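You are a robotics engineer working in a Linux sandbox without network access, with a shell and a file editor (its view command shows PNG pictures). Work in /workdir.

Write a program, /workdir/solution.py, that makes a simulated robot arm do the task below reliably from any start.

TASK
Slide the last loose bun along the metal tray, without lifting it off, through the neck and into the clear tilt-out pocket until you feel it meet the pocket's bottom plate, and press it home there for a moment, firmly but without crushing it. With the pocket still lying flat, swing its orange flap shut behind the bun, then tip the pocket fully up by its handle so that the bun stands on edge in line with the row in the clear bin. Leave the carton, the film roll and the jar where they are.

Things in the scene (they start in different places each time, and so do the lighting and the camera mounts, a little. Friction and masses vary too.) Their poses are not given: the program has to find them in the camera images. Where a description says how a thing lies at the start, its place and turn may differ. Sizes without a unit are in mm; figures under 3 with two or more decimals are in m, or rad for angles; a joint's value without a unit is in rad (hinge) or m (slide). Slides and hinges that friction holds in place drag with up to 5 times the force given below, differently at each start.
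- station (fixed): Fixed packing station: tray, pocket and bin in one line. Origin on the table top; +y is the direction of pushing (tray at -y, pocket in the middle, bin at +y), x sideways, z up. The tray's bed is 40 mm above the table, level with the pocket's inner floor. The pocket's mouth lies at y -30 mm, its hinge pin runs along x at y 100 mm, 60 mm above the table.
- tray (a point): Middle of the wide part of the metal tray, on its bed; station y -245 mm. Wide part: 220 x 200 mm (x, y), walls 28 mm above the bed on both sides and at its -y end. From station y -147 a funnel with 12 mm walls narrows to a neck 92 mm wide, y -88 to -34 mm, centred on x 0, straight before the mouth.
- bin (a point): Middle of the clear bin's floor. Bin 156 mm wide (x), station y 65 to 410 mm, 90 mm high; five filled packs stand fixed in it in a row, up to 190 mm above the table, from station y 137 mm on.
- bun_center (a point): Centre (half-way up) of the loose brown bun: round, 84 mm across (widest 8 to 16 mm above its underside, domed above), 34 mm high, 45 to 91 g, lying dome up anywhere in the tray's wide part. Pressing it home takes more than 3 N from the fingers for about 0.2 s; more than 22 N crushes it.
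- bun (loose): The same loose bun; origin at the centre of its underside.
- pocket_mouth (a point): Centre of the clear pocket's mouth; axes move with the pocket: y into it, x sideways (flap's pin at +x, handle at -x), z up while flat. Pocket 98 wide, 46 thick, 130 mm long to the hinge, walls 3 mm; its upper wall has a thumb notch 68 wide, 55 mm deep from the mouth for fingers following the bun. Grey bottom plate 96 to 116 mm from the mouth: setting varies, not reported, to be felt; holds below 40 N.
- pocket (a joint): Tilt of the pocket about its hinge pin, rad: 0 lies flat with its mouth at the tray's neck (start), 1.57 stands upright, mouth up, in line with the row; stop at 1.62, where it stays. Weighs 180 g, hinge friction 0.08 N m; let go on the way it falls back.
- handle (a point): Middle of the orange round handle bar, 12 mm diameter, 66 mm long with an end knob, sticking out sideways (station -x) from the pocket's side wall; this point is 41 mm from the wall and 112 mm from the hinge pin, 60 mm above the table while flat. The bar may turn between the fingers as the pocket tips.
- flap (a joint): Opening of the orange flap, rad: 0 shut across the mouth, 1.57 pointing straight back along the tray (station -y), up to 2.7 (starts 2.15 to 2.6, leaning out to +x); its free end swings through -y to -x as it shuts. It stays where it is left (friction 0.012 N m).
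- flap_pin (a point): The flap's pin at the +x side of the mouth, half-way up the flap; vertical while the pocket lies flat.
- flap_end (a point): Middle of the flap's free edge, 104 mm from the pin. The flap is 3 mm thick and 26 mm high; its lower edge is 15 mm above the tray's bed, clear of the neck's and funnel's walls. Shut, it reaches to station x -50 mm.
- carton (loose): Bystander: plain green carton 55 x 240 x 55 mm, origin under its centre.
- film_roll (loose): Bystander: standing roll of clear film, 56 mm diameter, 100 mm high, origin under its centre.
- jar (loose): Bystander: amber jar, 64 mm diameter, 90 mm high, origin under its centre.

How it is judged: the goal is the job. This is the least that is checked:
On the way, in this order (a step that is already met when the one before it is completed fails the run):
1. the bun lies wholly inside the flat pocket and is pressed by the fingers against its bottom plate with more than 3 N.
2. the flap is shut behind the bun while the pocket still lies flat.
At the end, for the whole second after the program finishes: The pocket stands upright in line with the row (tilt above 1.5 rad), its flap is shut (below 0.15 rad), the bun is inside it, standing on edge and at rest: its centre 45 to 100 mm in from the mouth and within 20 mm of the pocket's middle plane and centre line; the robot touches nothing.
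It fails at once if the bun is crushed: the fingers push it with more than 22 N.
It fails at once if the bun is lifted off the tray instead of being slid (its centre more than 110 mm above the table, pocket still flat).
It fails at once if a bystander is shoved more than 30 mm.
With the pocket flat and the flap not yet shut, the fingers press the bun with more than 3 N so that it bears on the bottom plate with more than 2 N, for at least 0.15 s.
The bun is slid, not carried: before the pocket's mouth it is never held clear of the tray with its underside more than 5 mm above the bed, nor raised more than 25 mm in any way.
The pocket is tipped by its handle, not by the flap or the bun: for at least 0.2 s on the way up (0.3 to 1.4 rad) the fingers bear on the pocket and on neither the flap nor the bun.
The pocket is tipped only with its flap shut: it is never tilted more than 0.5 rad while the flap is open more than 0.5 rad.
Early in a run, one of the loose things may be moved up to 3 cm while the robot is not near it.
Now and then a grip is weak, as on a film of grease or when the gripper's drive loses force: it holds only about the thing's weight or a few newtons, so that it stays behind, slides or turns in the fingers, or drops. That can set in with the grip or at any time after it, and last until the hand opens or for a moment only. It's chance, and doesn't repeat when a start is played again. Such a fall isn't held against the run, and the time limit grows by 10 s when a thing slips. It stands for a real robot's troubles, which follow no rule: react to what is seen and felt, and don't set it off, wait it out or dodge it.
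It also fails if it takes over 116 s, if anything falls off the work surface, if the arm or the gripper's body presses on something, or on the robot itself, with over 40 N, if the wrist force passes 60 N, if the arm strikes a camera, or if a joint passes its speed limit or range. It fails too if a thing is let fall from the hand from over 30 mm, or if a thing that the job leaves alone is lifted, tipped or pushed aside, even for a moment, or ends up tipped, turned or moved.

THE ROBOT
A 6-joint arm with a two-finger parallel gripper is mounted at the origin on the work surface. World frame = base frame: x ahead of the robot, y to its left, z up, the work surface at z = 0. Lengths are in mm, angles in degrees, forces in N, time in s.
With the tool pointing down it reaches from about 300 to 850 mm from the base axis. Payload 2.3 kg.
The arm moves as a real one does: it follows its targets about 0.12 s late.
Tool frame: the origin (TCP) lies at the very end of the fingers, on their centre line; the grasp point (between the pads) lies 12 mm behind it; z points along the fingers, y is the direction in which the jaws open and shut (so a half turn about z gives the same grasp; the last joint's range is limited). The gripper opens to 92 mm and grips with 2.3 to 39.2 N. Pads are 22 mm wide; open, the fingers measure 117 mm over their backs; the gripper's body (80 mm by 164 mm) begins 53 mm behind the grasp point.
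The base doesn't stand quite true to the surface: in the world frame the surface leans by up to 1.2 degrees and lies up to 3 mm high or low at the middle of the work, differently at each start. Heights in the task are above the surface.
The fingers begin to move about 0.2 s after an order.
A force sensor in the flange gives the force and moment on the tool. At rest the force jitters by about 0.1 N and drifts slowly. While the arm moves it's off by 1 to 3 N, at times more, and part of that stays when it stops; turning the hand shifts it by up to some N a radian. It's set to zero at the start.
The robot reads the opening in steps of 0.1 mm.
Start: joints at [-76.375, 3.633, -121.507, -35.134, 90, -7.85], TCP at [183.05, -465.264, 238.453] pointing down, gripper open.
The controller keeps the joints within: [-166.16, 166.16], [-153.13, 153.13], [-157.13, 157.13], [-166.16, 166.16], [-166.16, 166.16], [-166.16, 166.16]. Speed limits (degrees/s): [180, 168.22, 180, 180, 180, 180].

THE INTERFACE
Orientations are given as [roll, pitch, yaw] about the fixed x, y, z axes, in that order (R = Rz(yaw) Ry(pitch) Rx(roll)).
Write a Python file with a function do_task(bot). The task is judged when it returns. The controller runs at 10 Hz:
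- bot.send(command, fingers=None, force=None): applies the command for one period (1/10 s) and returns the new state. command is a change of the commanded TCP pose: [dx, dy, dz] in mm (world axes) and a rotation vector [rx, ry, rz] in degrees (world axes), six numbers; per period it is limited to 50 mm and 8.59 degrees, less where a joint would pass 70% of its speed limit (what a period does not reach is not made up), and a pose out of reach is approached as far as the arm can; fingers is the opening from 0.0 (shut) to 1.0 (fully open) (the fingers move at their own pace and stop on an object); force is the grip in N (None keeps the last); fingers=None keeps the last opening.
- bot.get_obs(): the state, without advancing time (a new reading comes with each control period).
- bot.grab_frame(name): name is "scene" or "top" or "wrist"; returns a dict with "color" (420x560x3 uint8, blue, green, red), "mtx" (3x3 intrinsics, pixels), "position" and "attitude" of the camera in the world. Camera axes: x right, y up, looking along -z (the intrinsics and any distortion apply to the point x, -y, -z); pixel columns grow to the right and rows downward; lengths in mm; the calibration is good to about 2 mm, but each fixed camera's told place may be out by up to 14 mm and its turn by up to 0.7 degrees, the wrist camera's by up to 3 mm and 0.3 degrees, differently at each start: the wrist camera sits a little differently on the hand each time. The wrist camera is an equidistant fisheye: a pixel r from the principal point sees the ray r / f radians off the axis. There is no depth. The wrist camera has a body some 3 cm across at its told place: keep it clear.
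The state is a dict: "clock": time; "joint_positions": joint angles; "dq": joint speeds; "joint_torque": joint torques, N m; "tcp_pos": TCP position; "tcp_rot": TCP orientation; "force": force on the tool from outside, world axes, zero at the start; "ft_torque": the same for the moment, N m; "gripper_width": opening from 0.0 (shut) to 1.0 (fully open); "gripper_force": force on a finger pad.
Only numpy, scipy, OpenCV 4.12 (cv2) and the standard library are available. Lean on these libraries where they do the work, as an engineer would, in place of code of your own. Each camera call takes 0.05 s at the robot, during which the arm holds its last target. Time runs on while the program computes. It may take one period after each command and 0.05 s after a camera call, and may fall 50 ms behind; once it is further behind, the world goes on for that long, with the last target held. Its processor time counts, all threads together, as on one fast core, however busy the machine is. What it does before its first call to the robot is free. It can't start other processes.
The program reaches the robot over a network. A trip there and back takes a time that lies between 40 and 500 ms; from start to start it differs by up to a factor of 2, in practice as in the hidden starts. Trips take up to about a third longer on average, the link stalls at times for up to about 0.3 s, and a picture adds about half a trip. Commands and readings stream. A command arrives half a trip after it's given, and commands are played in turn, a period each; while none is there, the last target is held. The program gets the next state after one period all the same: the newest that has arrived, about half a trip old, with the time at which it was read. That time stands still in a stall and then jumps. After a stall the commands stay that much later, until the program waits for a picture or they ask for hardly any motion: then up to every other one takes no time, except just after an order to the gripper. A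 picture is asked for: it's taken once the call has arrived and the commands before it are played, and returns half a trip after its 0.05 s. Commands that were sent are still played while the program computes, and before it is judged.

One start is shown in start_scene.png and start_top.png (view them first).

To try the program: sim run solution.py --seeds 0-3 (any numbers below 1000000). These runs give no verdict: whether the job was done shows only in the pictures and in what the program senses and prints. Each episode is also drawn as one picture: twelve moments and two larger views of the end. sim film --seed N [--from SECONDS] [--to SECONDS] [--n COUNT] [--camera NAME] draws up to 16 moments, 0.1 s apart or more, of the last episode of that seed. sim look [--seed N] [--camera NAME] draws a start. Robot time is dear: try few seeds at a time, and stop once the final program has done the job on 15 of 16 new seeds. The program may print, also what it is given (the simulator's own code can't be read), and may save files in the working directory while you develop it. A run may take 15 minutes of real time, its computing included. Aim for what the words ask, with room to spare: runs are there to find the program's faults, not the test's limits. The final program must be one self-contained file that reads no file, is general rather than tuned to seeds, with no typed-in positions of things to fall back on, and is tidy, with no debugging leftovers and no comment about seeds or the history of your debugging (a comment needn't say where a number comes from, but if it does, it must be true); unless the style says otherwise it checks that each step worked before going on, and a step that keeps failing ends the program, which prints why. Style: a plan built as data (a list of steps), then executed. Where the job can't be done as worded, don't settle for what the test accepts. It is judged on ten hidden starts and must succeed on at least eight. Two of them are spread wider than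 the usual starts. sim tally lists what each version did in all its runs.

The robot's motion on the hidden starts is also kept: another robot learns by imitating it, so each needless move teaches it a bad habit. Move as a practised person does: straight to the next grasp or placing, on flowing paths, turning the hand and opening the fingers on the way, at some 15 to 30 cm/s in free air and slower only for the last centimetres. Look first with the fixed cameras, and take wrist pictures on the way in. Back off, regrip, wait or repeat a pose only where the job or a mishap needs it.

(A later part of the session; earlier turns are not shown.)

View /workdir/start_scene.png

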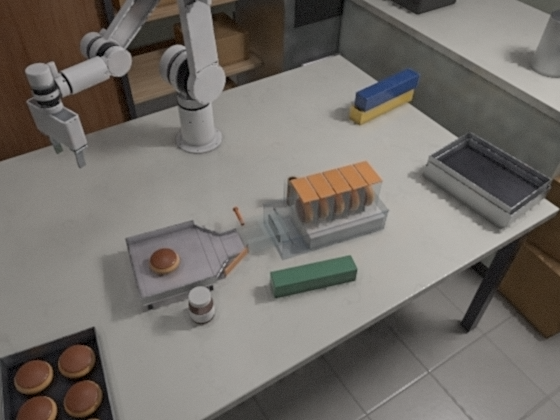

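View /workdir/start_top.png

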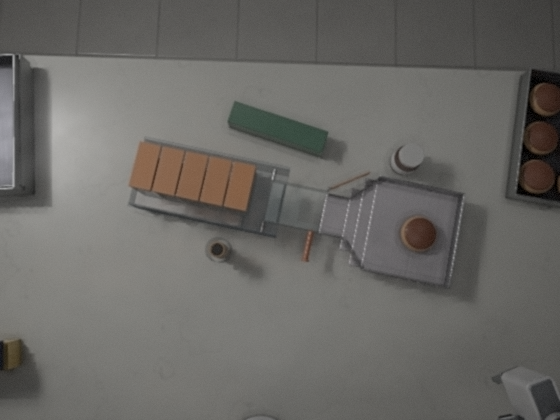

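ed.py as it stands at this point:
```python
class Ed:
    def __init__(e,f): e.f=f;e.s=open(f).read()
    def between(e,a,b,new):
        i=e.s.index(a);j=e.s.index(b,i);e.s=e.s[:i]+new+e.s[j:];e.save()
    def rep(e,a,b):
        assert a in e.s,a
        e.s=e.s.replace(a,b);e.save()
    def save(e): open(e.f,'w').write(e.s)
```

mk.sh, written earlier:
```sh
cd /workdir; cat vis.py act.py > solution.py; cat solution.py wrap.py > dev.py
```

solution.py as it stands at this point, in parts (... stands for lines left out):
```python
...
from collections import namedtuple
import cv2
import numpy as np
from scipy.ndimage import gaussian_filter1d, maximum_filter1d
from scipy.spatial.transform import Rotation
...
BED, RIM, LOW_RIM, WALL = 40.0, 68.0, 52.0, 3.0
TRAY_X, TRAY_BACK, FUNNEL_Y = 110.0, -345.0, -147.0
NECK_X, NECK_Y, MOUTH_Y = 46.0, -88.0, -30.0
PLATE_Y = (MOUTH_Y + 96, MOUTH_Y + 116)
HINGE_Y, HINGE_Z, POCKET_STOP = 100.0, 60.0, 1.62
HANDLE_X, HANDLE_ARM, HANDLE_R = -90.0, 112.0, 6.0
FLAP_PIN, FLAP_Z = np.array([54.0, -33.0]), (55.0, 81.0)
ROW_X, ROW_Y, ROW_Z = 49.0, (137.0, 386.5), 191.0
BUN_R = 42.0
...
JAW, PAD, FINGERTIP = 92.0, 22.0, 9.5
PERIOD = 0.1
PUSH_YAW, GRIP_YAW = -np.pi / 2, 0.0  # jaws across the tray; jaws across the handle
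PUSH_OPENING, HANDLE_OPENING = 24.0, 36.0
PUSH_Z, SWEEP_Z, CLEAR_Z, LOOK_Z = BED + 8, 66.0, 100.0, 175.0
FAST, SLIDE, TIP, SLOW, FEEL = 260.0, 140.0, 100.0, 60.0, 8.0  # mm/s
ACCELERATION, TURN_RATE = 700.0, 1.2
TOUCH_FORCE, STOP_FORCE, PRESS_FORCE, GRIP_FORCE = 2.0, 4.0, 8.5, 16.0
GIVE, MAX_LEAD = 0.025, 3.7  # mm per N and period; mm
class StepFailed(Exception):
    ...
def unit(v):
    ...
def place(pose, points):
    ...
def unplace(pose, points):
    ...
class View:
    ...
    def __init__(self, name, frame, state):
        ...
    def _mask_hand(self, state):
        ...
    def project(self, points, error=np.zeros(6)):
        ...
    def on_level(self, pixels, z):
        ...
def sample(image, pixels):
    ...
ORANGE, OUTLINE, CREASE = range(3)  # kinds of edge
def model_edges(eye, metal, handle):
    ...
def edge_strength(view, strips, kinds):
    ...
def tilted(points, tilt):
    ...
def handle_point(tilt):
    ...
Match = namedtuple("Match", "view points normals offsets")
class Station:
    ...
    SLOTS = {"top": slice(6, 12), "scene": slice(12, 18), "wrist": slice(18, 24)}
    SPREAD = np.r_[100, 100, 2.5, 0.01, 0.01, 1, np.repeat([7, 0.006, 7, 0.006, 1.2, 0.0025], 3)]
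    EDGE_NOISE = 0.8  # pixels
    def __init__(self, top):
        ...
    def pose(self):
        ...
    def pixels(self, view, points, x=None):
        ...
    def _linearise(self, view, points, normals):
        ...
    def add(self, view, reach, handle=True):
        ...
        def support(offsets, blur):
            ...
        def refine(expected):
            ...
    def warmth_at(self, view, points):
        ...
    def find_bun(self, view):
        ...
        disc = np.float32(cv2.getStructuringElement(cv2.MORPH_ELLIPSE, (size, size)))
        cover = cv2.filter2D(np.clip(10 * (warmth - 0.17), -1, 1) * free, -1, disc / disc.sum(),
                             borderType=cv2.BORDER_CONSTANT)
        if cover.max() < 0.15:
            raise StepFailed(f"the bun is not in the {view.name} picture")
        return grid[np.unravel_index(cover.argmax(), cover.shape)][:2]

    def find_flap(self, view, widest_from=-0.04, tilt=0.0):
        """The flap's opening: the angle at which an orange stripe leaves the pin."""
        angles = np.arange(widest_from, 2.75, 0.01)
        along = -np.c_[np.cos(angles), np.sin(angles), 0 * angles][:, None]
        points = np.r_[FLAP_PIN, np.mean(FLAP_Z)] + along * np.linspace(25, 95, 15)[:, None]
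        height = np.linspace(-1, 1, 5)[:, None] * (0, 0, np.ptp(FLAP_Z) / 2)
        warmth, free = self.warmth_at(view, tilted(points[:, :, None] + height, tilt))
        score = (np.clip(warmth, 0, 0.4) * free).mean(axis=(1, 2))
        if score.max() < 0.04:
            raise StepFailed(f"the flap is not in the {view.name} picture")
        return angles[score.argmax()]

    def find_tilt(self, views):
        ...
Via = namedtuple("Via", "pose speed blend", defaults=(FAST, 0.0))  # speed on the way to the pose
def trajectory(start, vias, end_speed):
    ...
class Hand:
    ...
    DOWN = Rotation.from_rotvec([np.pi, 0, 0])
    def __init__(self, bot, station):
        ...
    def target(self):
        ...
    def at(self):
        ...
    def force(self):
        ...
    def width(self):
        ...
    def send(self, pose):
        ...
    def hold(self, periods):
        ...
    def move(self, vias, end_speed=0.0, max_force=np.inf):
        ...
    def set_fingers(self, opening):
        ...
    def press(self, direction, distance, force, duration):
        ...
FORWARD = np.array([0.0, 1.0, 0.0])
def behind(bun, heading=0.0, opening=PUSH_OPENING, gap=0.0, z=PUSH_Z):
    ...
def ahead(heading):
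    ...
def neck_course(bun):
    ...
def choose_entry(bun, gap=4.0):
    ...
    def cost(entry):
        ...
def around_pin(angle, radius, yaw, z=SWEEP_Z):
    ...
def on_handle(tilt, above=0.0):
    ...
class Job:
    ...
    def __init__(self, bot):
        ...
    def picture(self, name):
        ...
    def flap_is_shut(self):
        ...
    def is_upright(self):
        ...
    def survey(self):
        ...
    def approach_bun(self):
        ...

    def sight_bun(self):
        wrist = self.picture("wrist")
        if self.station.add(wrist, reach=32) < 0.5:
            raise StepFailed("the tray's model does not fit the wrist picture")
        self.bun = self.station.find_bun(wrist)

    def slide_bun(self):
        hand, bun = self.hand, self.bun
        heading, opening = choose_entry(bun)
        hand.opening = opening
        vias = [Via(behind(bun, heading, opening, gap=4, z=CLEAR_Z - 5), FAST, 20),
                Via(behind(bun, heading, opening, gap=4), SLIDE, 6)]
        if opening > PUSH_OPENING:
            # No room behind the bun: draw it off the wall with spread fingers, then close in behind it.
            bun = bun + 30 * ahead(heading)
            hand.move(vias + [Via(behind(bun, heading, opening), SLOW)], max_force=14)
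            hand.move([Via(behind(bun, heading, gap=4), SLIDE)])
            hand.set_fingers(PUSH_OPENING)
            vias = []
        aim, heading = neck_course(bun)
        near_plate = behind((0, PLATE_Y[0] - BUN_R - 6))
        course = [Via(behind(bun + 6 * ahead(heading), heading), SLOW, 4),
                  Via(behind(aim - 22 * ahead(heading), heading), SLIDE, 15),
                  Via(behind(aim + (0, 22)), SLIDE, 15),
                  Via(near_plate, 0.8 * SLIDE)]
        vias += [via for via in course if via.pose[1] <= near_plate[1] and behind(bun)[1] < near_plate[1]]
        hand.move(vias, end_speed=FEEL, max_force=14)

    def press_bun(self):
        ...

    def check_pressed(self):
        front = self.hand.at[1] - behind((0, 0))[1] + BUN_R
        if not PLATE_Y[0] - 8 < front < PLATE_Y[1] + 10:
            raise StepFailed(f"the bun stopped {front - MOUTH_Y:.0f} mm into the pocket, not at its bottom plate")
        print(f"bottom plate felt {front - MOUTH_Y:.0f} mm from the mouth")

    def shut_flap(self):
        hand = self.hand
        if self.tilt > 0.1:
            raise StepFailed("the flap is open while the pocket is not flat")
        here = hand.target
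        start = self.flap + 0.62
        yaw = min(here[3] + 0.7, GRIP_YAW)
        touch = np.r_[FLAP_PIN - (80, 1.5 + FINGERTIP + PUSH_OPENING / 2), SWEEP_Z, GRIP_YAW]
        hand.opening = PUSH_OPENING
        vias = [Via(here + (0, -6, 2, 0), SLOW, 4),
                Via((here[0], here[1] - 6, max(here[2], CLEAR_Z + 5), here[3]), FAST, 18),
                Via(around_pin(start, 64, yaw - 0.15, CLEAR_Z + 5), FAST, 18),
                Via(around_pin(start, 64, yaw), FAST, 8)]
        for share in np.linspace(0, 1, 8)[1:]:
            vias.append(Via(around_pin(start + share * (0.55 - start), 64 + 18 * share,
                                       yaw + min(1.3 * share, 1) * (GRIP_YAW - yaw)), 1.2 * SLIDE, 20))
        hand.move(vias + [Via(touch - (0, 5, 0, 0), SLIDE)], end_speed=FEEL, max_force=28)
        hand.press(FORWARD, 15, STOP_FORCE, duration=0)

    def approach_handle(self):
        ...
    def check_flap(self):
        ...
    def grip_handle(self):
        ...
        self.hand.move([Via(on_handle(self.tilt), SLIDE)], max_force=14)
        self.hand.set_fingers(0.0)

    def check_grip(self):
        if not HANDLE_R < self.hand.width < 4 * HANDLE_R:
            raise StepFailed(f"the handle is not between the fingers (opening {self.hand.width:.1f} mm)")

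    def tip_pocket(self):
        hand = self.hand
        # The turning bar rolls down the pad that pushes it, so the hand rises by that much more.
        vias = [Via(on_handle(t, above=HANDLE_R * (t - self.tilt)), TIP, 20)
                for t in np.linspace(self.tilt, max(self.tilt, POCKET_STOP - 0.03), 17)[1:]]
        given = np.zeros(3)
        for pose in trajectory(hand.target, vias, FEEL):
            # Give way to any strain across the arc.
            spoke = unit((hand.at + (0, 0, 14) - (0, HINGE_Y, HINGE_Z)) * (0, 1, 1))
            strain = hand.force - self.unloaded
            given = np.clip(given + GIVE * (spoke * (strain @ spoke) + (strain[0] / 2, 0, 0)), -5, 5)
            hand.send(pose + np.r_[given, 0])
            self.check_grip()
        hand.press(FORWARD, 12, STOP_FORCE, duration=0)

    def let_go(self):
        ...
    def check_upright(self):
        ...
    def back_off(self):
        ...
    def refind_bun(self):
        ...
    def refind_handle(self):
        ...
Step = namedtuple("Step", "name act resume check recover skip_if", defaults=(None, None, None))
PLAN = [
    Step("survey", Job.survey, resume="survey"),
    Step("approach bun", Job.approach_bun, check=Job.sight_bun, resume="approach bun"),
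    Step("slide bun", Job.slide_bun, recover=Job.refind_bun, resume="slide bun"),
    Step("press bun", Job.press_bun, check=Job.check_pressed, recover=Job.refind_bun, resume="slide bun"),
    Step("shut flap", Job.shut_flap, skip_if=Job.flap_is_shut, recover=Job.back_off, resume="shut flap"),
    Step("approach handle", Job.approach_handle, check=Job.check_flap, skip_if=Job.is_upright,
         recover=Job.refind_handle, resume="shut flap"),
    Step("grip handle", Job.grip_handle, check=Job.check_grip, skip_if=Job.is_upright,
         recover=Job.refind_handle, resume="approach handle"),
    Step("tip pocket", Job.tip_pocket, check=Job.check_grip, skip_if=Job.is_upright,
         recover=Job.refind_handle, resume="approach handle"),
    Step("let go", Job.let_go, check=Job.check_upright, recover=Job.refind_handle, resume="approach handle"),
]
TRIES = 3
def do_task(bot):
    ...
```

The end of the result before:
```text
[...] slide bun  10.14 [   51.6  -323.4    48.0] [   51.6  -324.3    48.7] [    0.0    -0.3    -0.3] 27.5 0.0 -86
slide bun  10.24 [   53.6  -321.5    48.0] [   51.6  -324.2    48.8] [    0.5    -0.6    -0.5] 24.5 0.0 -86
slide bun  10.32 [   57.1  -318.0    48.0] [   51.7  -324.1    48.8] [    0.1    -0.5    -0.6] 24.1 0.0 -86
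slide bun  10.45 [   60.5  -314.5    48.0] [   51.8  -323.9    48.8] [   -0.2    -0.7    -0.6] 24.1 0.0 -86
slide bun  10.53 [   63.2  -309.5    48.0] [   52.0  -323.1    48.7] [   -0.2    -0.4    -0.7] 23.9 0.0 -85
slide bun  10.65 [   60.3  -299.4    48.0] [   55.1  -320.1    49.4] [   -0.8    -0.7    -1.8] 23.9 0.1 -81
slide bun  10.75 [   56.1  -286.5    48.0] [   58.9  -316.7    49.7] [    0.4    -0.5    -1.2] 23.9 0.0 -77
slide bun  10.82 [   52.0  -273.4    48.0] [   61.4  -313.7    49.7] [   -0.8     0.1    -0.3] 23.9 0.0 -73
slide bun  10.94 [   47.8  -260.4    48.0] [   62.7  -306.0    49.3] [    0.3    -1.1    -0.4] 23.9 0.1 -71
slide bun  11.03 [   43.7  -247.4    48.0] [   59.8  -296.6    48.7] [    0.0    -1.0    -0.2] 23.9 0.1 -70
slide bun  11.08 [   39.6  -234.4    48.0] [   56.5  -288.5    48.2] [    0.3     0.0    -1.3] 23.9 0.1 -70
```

```bash
cd /workdir; python3 - <<'E'
from ed import Ed
a=Ed('act.py')
a.rep("        hand.press(FORWARD, 12, STOP_FORCE, duration=0)\n","""        # Only just past the stop: weak jaws would be prised open instead of feeling it.
        hand.press(FORWARD, 7.5, STOP_FORCE, duration=0)
""")
a.rep("""            hand.set_fingers(PUSH_OPENING)
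""","""            hand.set_fingers(PUSH_OPENING)
            if hand.width > PUSH_OPENING + 8:
                hand.set_fingers(JAW)
                raise StepFailed("the fingers closed on the bun instead of behind it")
""")
a.rep("widest_from","least")
a.rep('''the angle at which an orange stripe leaves the pin."""''','''the angle, `least` or more, at which an orange stripe leaves the pin."""''')
a.rep('''    def slide_bun(self):
''','''    def slide_bun(self):
        """Come down behind the bun and steer it through the neck, to just short of the nearest plate setting."""
''')
a.rep('''    def shut_flap(self):
''','''    def shut_flap(self):
        """Rise out of the notch, step over the flap and sweep it shut, turning the hand for the handle."""
''')
a.rep('''    def tip_pocket(self):
''','''    def tip_pocket(self):
        """Carry the handle round the hinge and ease the pocket onto its stop."""
''')
E
sh mk.sh; sed -n '1,45p;/== Moving/,$p' solution.py; awk 'length>120' solution.py; sim run solution.py --seeds 100-107 | tee f1.txt | grep -v printed | cut -c1-130
```

```text
"""Slide the bun into the tilt-out pocket, shut the flap and tip the pocket upright.

Lengths are in mm and angles in rad. Hand poses are (x, y, z, yaw) in the station's frame,
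with the fingers square to the tray's bed.
"""
from collections import namedtuple

import cv2
import numpy as np
from scipy.ndimage import gaussian_filter1d, maximum_filter1d
from scipy.spatial.transform import Rotation

# ---- The station and the bun, in the station's frame ----
BED, RIM, LOW_RIM, WALL = 40.0, 68.0, 52.0, 3.0
TRAY_X, TRAY_BACK, FUNNEL_Y = 110.0, -345.0, -147.0
NECK_X, NECK_Y, MOUTH_Y = 46.0, -88.0, -30.0
PLATE_Y = (MOUTH_Y + 96, MOUTH_Y + 116)
HINGE_Y, HINGE_Z, POCKET_STOP = 100.0, 60.0, 1.62
HANDLE_X, HANDLE_ARM, HANDLE_R = -90.0, 112.0, 6.0
FLAP_PIN, FLAP_Z = np.array([54.0, -33.0]), (55.0, 81.0)
ROW_X, ROW_Y, ROW_Z = 49.0, (137.0, 386.5), 191.0
BUN_R = 42.0

# ---- The hand ----
JAW, PAD, FINGERTIP = 92.0, 22.0, 9.5
PERIOD = 0.1
PUSH_YAW, GRIP_YAW = -np.pi / 2, 0.0  # jaws across the tray; jaws across the handle
PUSH_OPENING, HANDLE_OPENING = 24.0, 36.0
PUSH_Z, SWEEP_Z, CLEAR_Z, LOOK_Z = BED + 8, 66.0, 100.0, 175.0
FAST, SLIDE, TIP, SLOW, FEEL = 260.0, 140.0, 100.0, 60.0, 8.0  # mm/s
ACCELERATION, TURN_RATE = 700.0, 1.2
TOUCH_FORCE, STOP_FORCE, PRESS_FORCE, GRIP_FORCE = 2.0, 4.0, 8.5, 16.0
GIVE, MAX_LEAD = 0.025, 3.7  # mm per N and period; mm


class StepFailed(Exception):
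    """A step did not have its effect; the message says why."""


# ======================================== Seeing ========================================

def unit(v):
    return v / np.linalg.norm(v, axis=-1, keepdims=True)


# ======================================== Moving ========================================

Via = namedtuple("Via", "pose speed blend", defaults=(FAST, 0.0))  # speed on the way to the pose


def trajectory(start, vias, end_speed):
    """One pose per period along the vias, with rounded corners and limited acceleration."""
    scale = np.array([1, 1, 1, 40.0])
    corners = np.array([start] + [v.pose for v in vias], float) * scale
    legs = np.diff(corners, axis=0)
    lengths = np.linalg.norm(legs, axis=1) + 1e-9
    t = np.linspace(0, 1, 41)[1:, None]
    path, limit = [corners[0]], [0.0]
    for i, via in enumerate(vias):
        corner = corners[i + 1]
        rounded = via.blend > 0 and i + 1 < len(vias)
        enter = corner - rounded * legs[i] * min(via.blend / lengths[i], 0.5)
        path += list(path[-1] + t * (enter - path[-1]))
        limit += [via.speed] * len(t)
        if rounded:
            leave = corner + legs[i + 1] * min(via.blend / lengths[i + 1], 0.5)
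            path += list((1 - t) ** 2 * enter + 2 * t * (1 - t) * corner + t ** 2 * leave)
            limit += list(np.linspace(via.speed, vias[i + 1].speed, len(t)))
    distinct = np.r_[True, np.linalg.norm(np.diff(path, axis=0), axis=1) > 1e-6]
    path, speed = np.array(path)[distinct], np.array(limit)[distinct]
    if len(path) < 3:
        return corners[-1:] / scale
    hops = np.diff(path, axis=0)
    ds = np.linalg.norm(hops, axis=1)
    bend = np.linalg.norm(np.diff(unit(hops), axis=0), axis=1) / (ds[1:] + ds[:-1]) * 2
    speed[1:] = np.minimum(speed[1:], TURN_RATE * scale[3] * ds / (np.abs(hops[:, 3]) + 1e-9))
    speed[1:-1] = np.minimum(speed[1:-1], np.sqrt(1.5 * ACCELERATION / (bend + 1e-9)))
    speed[-1] = end_speed
    for i in range(len(ds)):
        speed[i + 1] = min(speed[i + 1], (speed[i] ** 2 + 2 * ACCELERATION * ds[i]) ** 0.5)
    for i in reversed(range(len(ds))):
        speed[i] = min(speed[i], (speed[i + 1] ** 2 + 2 * ACCELERATION * ds[i]) ** 0.5)
    clock = np.r_[0, np.cumsum(2 * ds / (speed[1:] + speed[:-1]))]
    ticks = np.linspace(0, clock[-1], int(np.ceil(clock[-1] / PERIOD)) + 1)[1:]
    return np.column_stack([np.interp(ticks, clock, column) for column in path.T]) / scale


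class Hand:
    """Streams poses in the station's frame to the robot and reads back what it feels."""

    DOWN = Rotation.from_rotvec([np.pi, 0, 0])

    def __init__(self, bot, station):
        self.bot, self.station = bot, station
        self.state = bot.get_obs()
        self.position = np.array(self.state["tcp_pos"], float)
        self.attitude = Rotation.from_euler("xyz", self.state["tcp_rot"], degrees=True)
        self.opening = JAW

    @property
    def target(self):
        turn = Rotation.from_rotvec(self.station.pose[3:]).inv() * self.attitude
        return np.r_[unplace(self.station.pose, self.position), turn.as_euler("xyz")[2]]

    @property
    def at(self):
        return unplace(self.station.pose, self.state["tcp_pos"])

    @property
    def force(self):
        return Rotation.from_rotvec(self.station.pose[3:]).inv().apply(self.state["force"])

    @property
    def width(self):
        return self.state["gripper_width"] * JAW

    def send(self, pose):
        position = place(self.station.pose, pose[:3])
        attitude = Rotation.from_rotvec(self.station.pose[3:]) * Rotation.from_rotvec([0, 0, pose[3]]) * self.DOWN
        turn = (attitude * self.attitude.inv()).as_rotvec(degrees=True)
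        self.state = self.bot.send(np.r_[position - self.position, turn], fingers=self.opening / JAW, force=GRIP_FORCE)
        self.position, self.attitude = position, attitude

    def hold(self, periods):
        for _ in range(periods):
            self.send(self.target)

    def move(self, vias, end_speed=0.0, max_force=np.inf):
        """Follow the vias; give way and fail if the force changes by more than `max_force`."""
        rest = self.force
        poses = trajectory(self.target, vias, end_speed)
        for i, pose in enumerate(poses):
            self.send(pose)
            if np.linalg.norm(self.force - rest) > max_force:
                reached = np.argmin(np.linalg.norm(poses[:i + 1, :3] - self.at, axis=1))
                self.move([Via(poses[max(reached - 1, 0)])])
                raise StepFailed(f"the fingers met something at {poses[reached, :3].round()}")

    def set_fingers(self, opening):
        """Order an opening and wait until the fingers have reached it or rest on something."""
        self.opening = opening
        for _ in range(20):
            before = self.width
            self.hold(1)
            resting = opening < self.width and self.state["gripper_force"] > 2 and abs(self.width - before) < 1
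            if resting or abs(self.width - opening) < 4:
                return

    def press(self, direction, distance, force, duration):
        """Creep along `direction` until something pushes back, then lean on it for `duration`.

        The arm gives like a spring, so keeping the target at most MAX_LEAD ahead of the newest
        reading bounds the force however late that reading is. Returns whether the press held.
        """
        start, travel, since = self.target, 0.0, None
        free = [self.force @ direction]
        for _ in range(150):
            before, clock = self.at, self.state["clock"]
            push = np.median(free[-15:]) - self.force @ direction
            if push < TOUCH_FORCE:
                travel += FEEL * PERIOD
            else:
                travel += GIVE * (force - push)
            travel = min(travel, max((self.at - start[:3]) @ direction, 0) + MAX_LEAD)
            if travel > distance:
                break
            self.send(start + travel * np.r_[direction, 0])
            if self.state["clock"] == clock:
                continue
            push = np.median(free[-15:]) - self.force @ direction
            moving = (self.at - before) @ direction > FEEL * (self.state["clock"] - clock)
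            if moving or push < TOUCH_FORCE:
                free.append(self.force @ direction)
            if moving or push < 0.7 * force:
                since = None
            elif since is None:
                since = self.state["clock"]
            if since is not None and self.state["clock"] - since >= duration:
                return True
        return False


# ======================================== The job ========================================

FORWARD = np.array([0.0, 1.0, 0.0])


def behind(bun, heading=0.0, opening=PUSH_OPENING, gap=0.0, z=PUSH_Z):
    """The hand pose that cradles the bun between two fingertips, to push it along `heading` (0: +y)."""
    setback = np.sqrt(max((BUN_R + gap) ** 2 - (opening / 2) ** 2, 0)) + PAD / 2
    return np.r_[bun - setback * ahead(heading), z, PUSH_YAW + heading]


def ahead(heading):
    return np.array([-np.sin(heading), np.cos(heading)])


def neck_course(bun):
    """The point on the centre line before the neck that the bun is steered to, and the heading there."""
    aim = np.array([0.0, max(NECK_Y - 22, bun[1] + 45)])
    return aim, np.arctan2(bun[0], aim[1] - bun[1])


def choose_entry(bun, gap=4.0):
    """Heading and opening with which the fingers fit between the bun and the tray's walls."""
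    wanted = neck_course(bun)[1]

    def cost(entry):
        heading, opening = entry
        corners = np.array([behind(bun, heading, opening, gap)[:2] + along * PAD / 2 * ahead(heading)
                            + side * (opening / 2 + FINGERTIP) * ahead(heading + np.pi / 2)
                            for along in (-1, 1) for side in (-1, 1)])
        room = min(TRAY_X - np.abs(corners[:, 0]).max(), corners[:, 1].min() - TRAY_BACK)
        return 40 * max(gap - room, 0) + opening + 100 * abs(heading - wanted)

    if cost((wanted, PUSH_OPENING)) <= PUSH_OPENING:
        return wanted, PUSH_OPENING
    return min(((wanted + turn, opening) for turn in np.linspace(-0.4, 0.4, 11)
                for opening in np.linspace(PUSH_OPENING, JAW - 12, 9)), key=cost)


def around_pin(angle, radius, yaw, z=SWEEP_Z):
    return np.r_[FLAP_PIN - radius * np.array([np.cos(angle), np.sin(angle)]), z, yaw]


def on_handle(tilt, above=0.0):
    """The hand pose with the handle deep between the pads, or so much above that."""
    return np.r_[handle_point(tilt) + (2, 0, above - 19), GRIP_YAW]


class Job:
    """The steps of the job, their checks, and what is known about the scene."""

    def __init__(self, bot):
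        self.bot = bot
        self.station = self.hand = self.bun = self.flap = self.unloaded = None
        self.tilt = 0.0

    def picture(self, name):
        return View(name, self.bot.grab_frame(name), self.bot.get_obs())

    def flap_is_shut(self):
        return self.flap < 0.07

    def is_upright(self):
        return self.tilt > 1.575

    def survey(self):
        top = self.picture("top")
        self.station = Station(top)
        if self.station.add(top, reach=10) < 0.5:
            raise StepFailed("the station's model does not fit the top picture")
        self.bun = self.station.find_bun(top)
        self.flap = self.station.find_flap(top, least=1.9)
        self.hand = Hand(self.bot, self.station)

    def approach_bun(self):
        """Go above the bun, to where the wrist camera has both the back wall and the funnel in sight."""
        self.hand.opening = choose_entry(self.bun)[1]
        self.hand.move([Via((min(self.bun[0], 0) - 15, np.clip(self.bun[1] - 30, -240, -205), LOOK_Z, PUSH_YAW))])

    def sight_bun(self):
        wrist = self.picture("wrist")
        if self.station.add(wrist, reach=32) < 0.5:
            raise StepFailed("the tray's model does not fit the wrist picture")
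        self.bun = self.station.find_bun(wrist)

    def slide_bun(self):
        """Come down behind the bun and steer it through the neck, to just short of the nearest plate setting."""
        hand, bun = self.hand, self.bun
        heading, opening = choose_entry(bun)
        hand.opening = opening
        vias = [Via(behind(bun, heading, opening, gap=4, z=CLEAR_Z - 5), FAST, 20),
                Via(behind(bun, heading, opening, gap=4), SLIDE, 6)]
        if opening > PUSH_OPENING:
            # No room behind the bun: draw it off the wall with spread fingers, then close in behind it.
            bun = bun + 30 * ahead(heading)
            hand.move(vias + [Via(behind(bun, heading, opening), SLOW)], max_force=14)
            hand.move([Via(behind(bun, heading, gap=4), SLIDE)])
            hand.set_fingers(PUSH_OPENING)
            if hand.width > PUSH_OPENING + 8:
                hand.set_fingers(JAW)
                raise StepFailed("the fingers closed on the bun instead of behind it")
            vias = []
        aim, heading = neck_course(bun)
        near_plate = behind((0, PLATE_Y[0] - BUN_R - 6))
        course = [Via(behind(bun + 6 * ahead(heading), heading), SLOW, 4),
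                  Via(behind(aim - 22 * ahead(heading), heading), SLIDE, 15),
                  Via(behind(aim + (0, 22)), SLIDE, 15),
                  Via(near_plate, 0.8 * SLIDE)]
        vias += [via for via in course if via.pose[1] <= near_plate[1] and behind(bun)[1] < near_plate[1]]
        hand.move(vias, end_speed=FEEL, max_force=14)

    def press_bun(self):
        if not self.hand.press(FORWARD, np.ptp(PLATE_Y) + 20, PRESS_FORCE, duration=0.3):
            raise StepFailed("the bun was not felt to bear on the bottom plate")

    def check_pressed(self):
        front = self.hand.at[1] - behind((0, 0))[1] + BUN_R
        if not PLATE_Y[0] - 8 < front < PLATE_Y[1] + 10:
            raise StepFailed(f"the bun stopped {front - MOUTH_Y:.0f} mm into the pocket, not at its bottom plate")
        print(f"bottom plate felt {front - MOUTH_Y:.0f} mm from the mouth")

    def shut_flap(self):
        """Rise out of the notch, step over the flap and sweep it shut, turning the hand for the handle."""
        hand = self.hand
        if self.tilt > 0.1:
            raise StepFailed("the flap is open while the pocket is not flat")
        here = hand.target
        start = self.flap + 0.62
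        yaw = min(here[3] + 0.7, GRIP_YAW)
        touch = np.r_[FLAP_PIN - (80, 1.5 + FINGERTIP + PUSH_OPENING / 2), SWEEP_Z, GRIP_YAW]
        hand.opening = PUSH_OPENING
        vias = [Via(here + (0, -6, 2, 0), SLOW, 4),
                Via((here[0], here[1] - 6, max(here[2], CLEAR_Z + 5), here[3]), FAST, 18),
                Via(around_pin(start, 64, yaw - 0.15, CLEAR_Z + 5), FAST, 18),
                Via(around_pin(start, 64, yaw), FAST, 8)]
        for share in np.linspace(0, 1, 8)[1:]:
            vias.append(Via(around_pin(start + share * (0.55 - start), 64 + 18 * share,
                                       yaw + min(1.3 * share, 1) * (GRIP_YAW - yaw)), 1.2 * SLIDE, 20))
        hand.move(vias + [Via(touch - (0, 5, 0, 0), SLIDE)], end_speed=FEEL, max_force=28)
        hand.press(FORWARD, 15, STOP_FORCE, duration=0)

    def approach_handle(self):
        here, hover = self.hand.target, on_handle(self.tilt, above=50)
        vias = [Via(hover)]
        if here[0] > hover[0] + 25:  # still against the flap
            vias[:0] = [Via(here + (-5, -12, 4, 0), SLIDE, 8),
                        Via((hover[0] + 12, here[1] - 11, hover[2] + 4, GRIP_YAW), FAST, 25)]
        self.hand.opening = HANDLE_OPENING
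        self.hand.move(vias)

    def check_flap(self):
        wrist = self.picture("wrist")
        self.station.add(wrist, reach=8, handle=self.tilt == 0)
        self.flap = self.station.find_flap(wrist, tilt=self.tilt)
        if not self.flap_is_shut():
            raise StepFailed(f"the flap is still {self.flap:.2f} rad open")
        print(f"flap seen shut at {self.flap:.2f} rad")

    def grip_handle(self):
        self.unloaded = self.hand.force
        self.hand.move([Via(on_handle(self.tilt), SLIDE)], max_force=14)
        self.hand.set_fingers(0.0)

    def check_grip(self):
        if not HANDLE_R < self.hand.width < 4 * HANDLE_R:
            raise StepFailed(f"the handle is not between the fingers (opening {self.hand.width:.1f} mm)")

    def tip_pocket(self):
        """Carry the handle round the hinge and ease the pocket onto its stop."""
        hand = self.hand
        # The turning bar rolls down the pad that pushes it, so the hand rises by that much more.
        vias = [Via(on_handle(t, above=HANDLE_R * (t - self.tilt)), TIP, 20)
                for t in np.linspace(self.tilt, max(self.tilt, POCKET_STOP - 0.03), 17)[1:]]
        given = np.zeros(3)
        for pose in trajectory(hand.target, vias, FEEL):
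            # Give way to any strain across the arc.
            spoke = unit((hand.at + (0, 0, 14) - (0, HINGE_Y, HINGE_Z)) * (0, 1, 1))
            strain = hand.force - self.unloaded
            given = np.clip(given + GIVE * (spoke * (strain @ spoke) + (strain[0] / 2, 0, 0)), -5, 5)
            hand.send(pose + np.r_[given, 0])
            self.check_grip()
        # Only just past the stop: weak jaws would be prised open instead of feeling it.
        hand.press(FORWARD, 7.5, STOP_FORCE, duration=0)

    def let_go(self):
        self.hand.set_fingers(HANDLE_OPENING)
        self.hand.move([Via(self.hand.target + (0, 0, 55, 0))])

    def check_upright(self):
        wrist = self.picture("wrist")
        self.tilt = self.station.find_tilt([wrist])
        if not self.is_upright():
            raise StepFailed(f"the pocket stands at {self.tilt:.2f} rad")
        print(f"pocket seen upright at {self.tilt:.2f} rad")

    def back_off(self):
        """Take the fingers up out of the tray after a mishap."""
        here = self.hand.target
        self.hand.move([Via(here - (0, 3, 0, 0), SLOW, 3), Via((here[0], here[1] - 3, 150, here[3]))])

    def refind_bun(self):
        self.back_off()
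        self.sight_bun()

    def refind_handle(self):
        self.hand.set_fingers(HANDLE_OPENING)
        tilt = self.station.find_tilt([self.picture("scene"), self.picture("wrist")])
        self.tilt = tilt if tilt > 0.06 else 0.0


# A step acts, then checks, unless `skip_if` holds. If either fails, `recover` runs and the plan
# resumes at the step named by `resume`.
Step = namedtuple("Step", "name act resume check recover skip_if", defaults=(None, None, None))
PLAN = [
    Step("survey", Job.survey, resume="survey"),
    Step("approach bun", Job.approach_bun, check=Job.sight_bun, resume="approach bun"),
    Step("slide bun", Job.slide_bun, recover=Job.refind_bun, resume="slide bun"),
    Step("press bun", Job.press_bun, check=Job.check_pressed, recover=Job.refind_bun, resume="slide bun"),
    Step("shut flap", Job.shut_flap, skip_if=Job.flap_is_shut, recover=Job.back_off, resume="shut flap"),
    Step("approach handle", Job.approach_handle, check=Job.check_flap, skip_if=Job.is_upright,
         recover=Job.refind_handle, resume="shut flap"),
    Step("grip handle", Job.grip_handle, check=Job.check_grip, skip_if=Job.is_upright,
         recover=Job.refind_handle, resume="approach handle"),
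    Step("tip pocket", Job.tip_pocket, check=Job.check_grip, skip_if=Job.is_upright,
         recover=Job.refind_handle, resume="approach handle"),
    Step("let go", Job.let_go, check=Job.check_upright, recover=Job.refind_handle, resume="approach handle"),
]
TRIES = 3


def do_task(bot):
    job = Job(bot)
    names = [step.name for step in PLAN]
    failures = dict.fromkeys(names, 0)
    index = 0
    while index < len(PLAN):
        step = PLAN[index]
        try:
            if not (step.skip_if and step.skip_if(job)):
                step.act(job)
                if step.check:
                    step.check(job)
            index += 1
        except StepFailed as reason:
            failures[step.name] += 1
            print(f"'{step.name}' failed: {reason}")
            try:
                if failures[step.name] >= TRIES:
                    raise StepFailed(f"it failed {TRIES} times")
                if step.recover:
                    step.recover(job)
            except StepFailed as last:
                print(f"stopping at '{step.name}': {last}")
                return
            index = names.index(step.resume)
    print("done")
seed 100: ran (21.11 s, 0.05 s of it while the program computed)
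  peaks (forces smoothed over 0.04 s; joint_speed as a share of its limit): {'wrist_N': 14.24, 'joint_speed': 0.39}
    bottom plate felt 96 mm from the mouth
    flap seen shut at 0.01 rad
    pocket seen upright at 1.61 rad
    done
seed 101: ran (21.85 s, 0.07 s of it while the program computed)
  peaks (forces smoothed over 0.04 s; joint_speed as a share of its limit): {'wrist_N': 16.05, 'joint_speed': 0.41}
    bottom plate felt 106 mm from the mouth
    flap seen shut at 0.00 rad
    pocket seen upright at 1.62 rad
    done
seed 102: ran (22.92 s, 0.07 s of it while the program computed)
  peaks (forces smoothed over 0.04 s; joint_speed as a share of its limit): {'wrist_N': 13.87, 'joint_speed': 0.39}
    bottom plate felt 115 mm from the mouth
    flap seen shut at -0.01 rad
    pocket seen upright at 1.62 rad
    done
seed 103: ran (23.91 s, 0.12 s of it while the program computed)
  peaks (forces smoothed over 0.04 s; joint_speed as a share of its limit): {'wrist_N': 12.88, 'joint_speed': 0.42}
    bottom plate felt 115 mm from the mouth
    flap seen shut at 0.01 rad
    pocket seen upright at 1.62 rad
    done
seed 104: ran (23.76 s, 0.06 s of it while the program computed)
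  peaks (forces smoothed over 0.04 s; joint_speed as a share of its limit): {'wrist_N': 16.51, 'joint_speed': 0.41}
    bottom plate felt 112 mm from the mouth
    flap seen shut at 0.00 rad
    pocket seen upright at 1.62 rad
    done
seed 105: ran (22.21 s)
  peaks (forces smoothed over 0.04 s; joint_speed as a share of its limit): {'wrist_N': 12.76, 'joint_speed': 0.4}
    bottom plate felt 106 mm from the mouth
    flap seen shut at 0.01 rad
    pocket seen upright at 1.62 rad
    done
seed 106: ran (25.26 s, 0.11 s of it while the program computed)
  peaks (forces smoothed over 0.04 s; joint_speed as a share of its limit): {'wrist_N': 16.66, 'joint_speed': 0.42}
    'approach bun' failed: the bun is not in the wrist picture
    bottom plate felt 113 mm from the mouth
    flap seen shut at 0.01 rad
    pocket seen upright at 1.62 rad
    done
seed 107: ran (20.57 s, 0.06 s of it while the program computed)
  peaks (forces smoothed over 0.04 s; joint_speed as a share of its limit): {'wrist_N': 17.69, 'joint_speed': 0.43}
    bottom plate felt 99 mm from the mouth
    flap seen shut at 0.01 rad
    pocket seen upright at 1.63 rad
    done
seed 100 drawn, picture: /workdir/pics/film_46_100.png
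seed 101 drawn, picture: /workdir/pics/film_46_101.png
seed 102 drawn, picture: /workdir/pics/film_46_102.png
seed 103 drawn, picture: /workdir/pics/film_46_103.png
seed 104 drawn, picture: /workdir/pics/film_46_104.png
seed 105 drawn, picture: /workdir/pics/film_46_105.png
seed 106 drawn, picture: /workdir/pics/film_46_106.png
seed 107 drawn, picture: /workdir/pics/film_46_107.png
8 run
```

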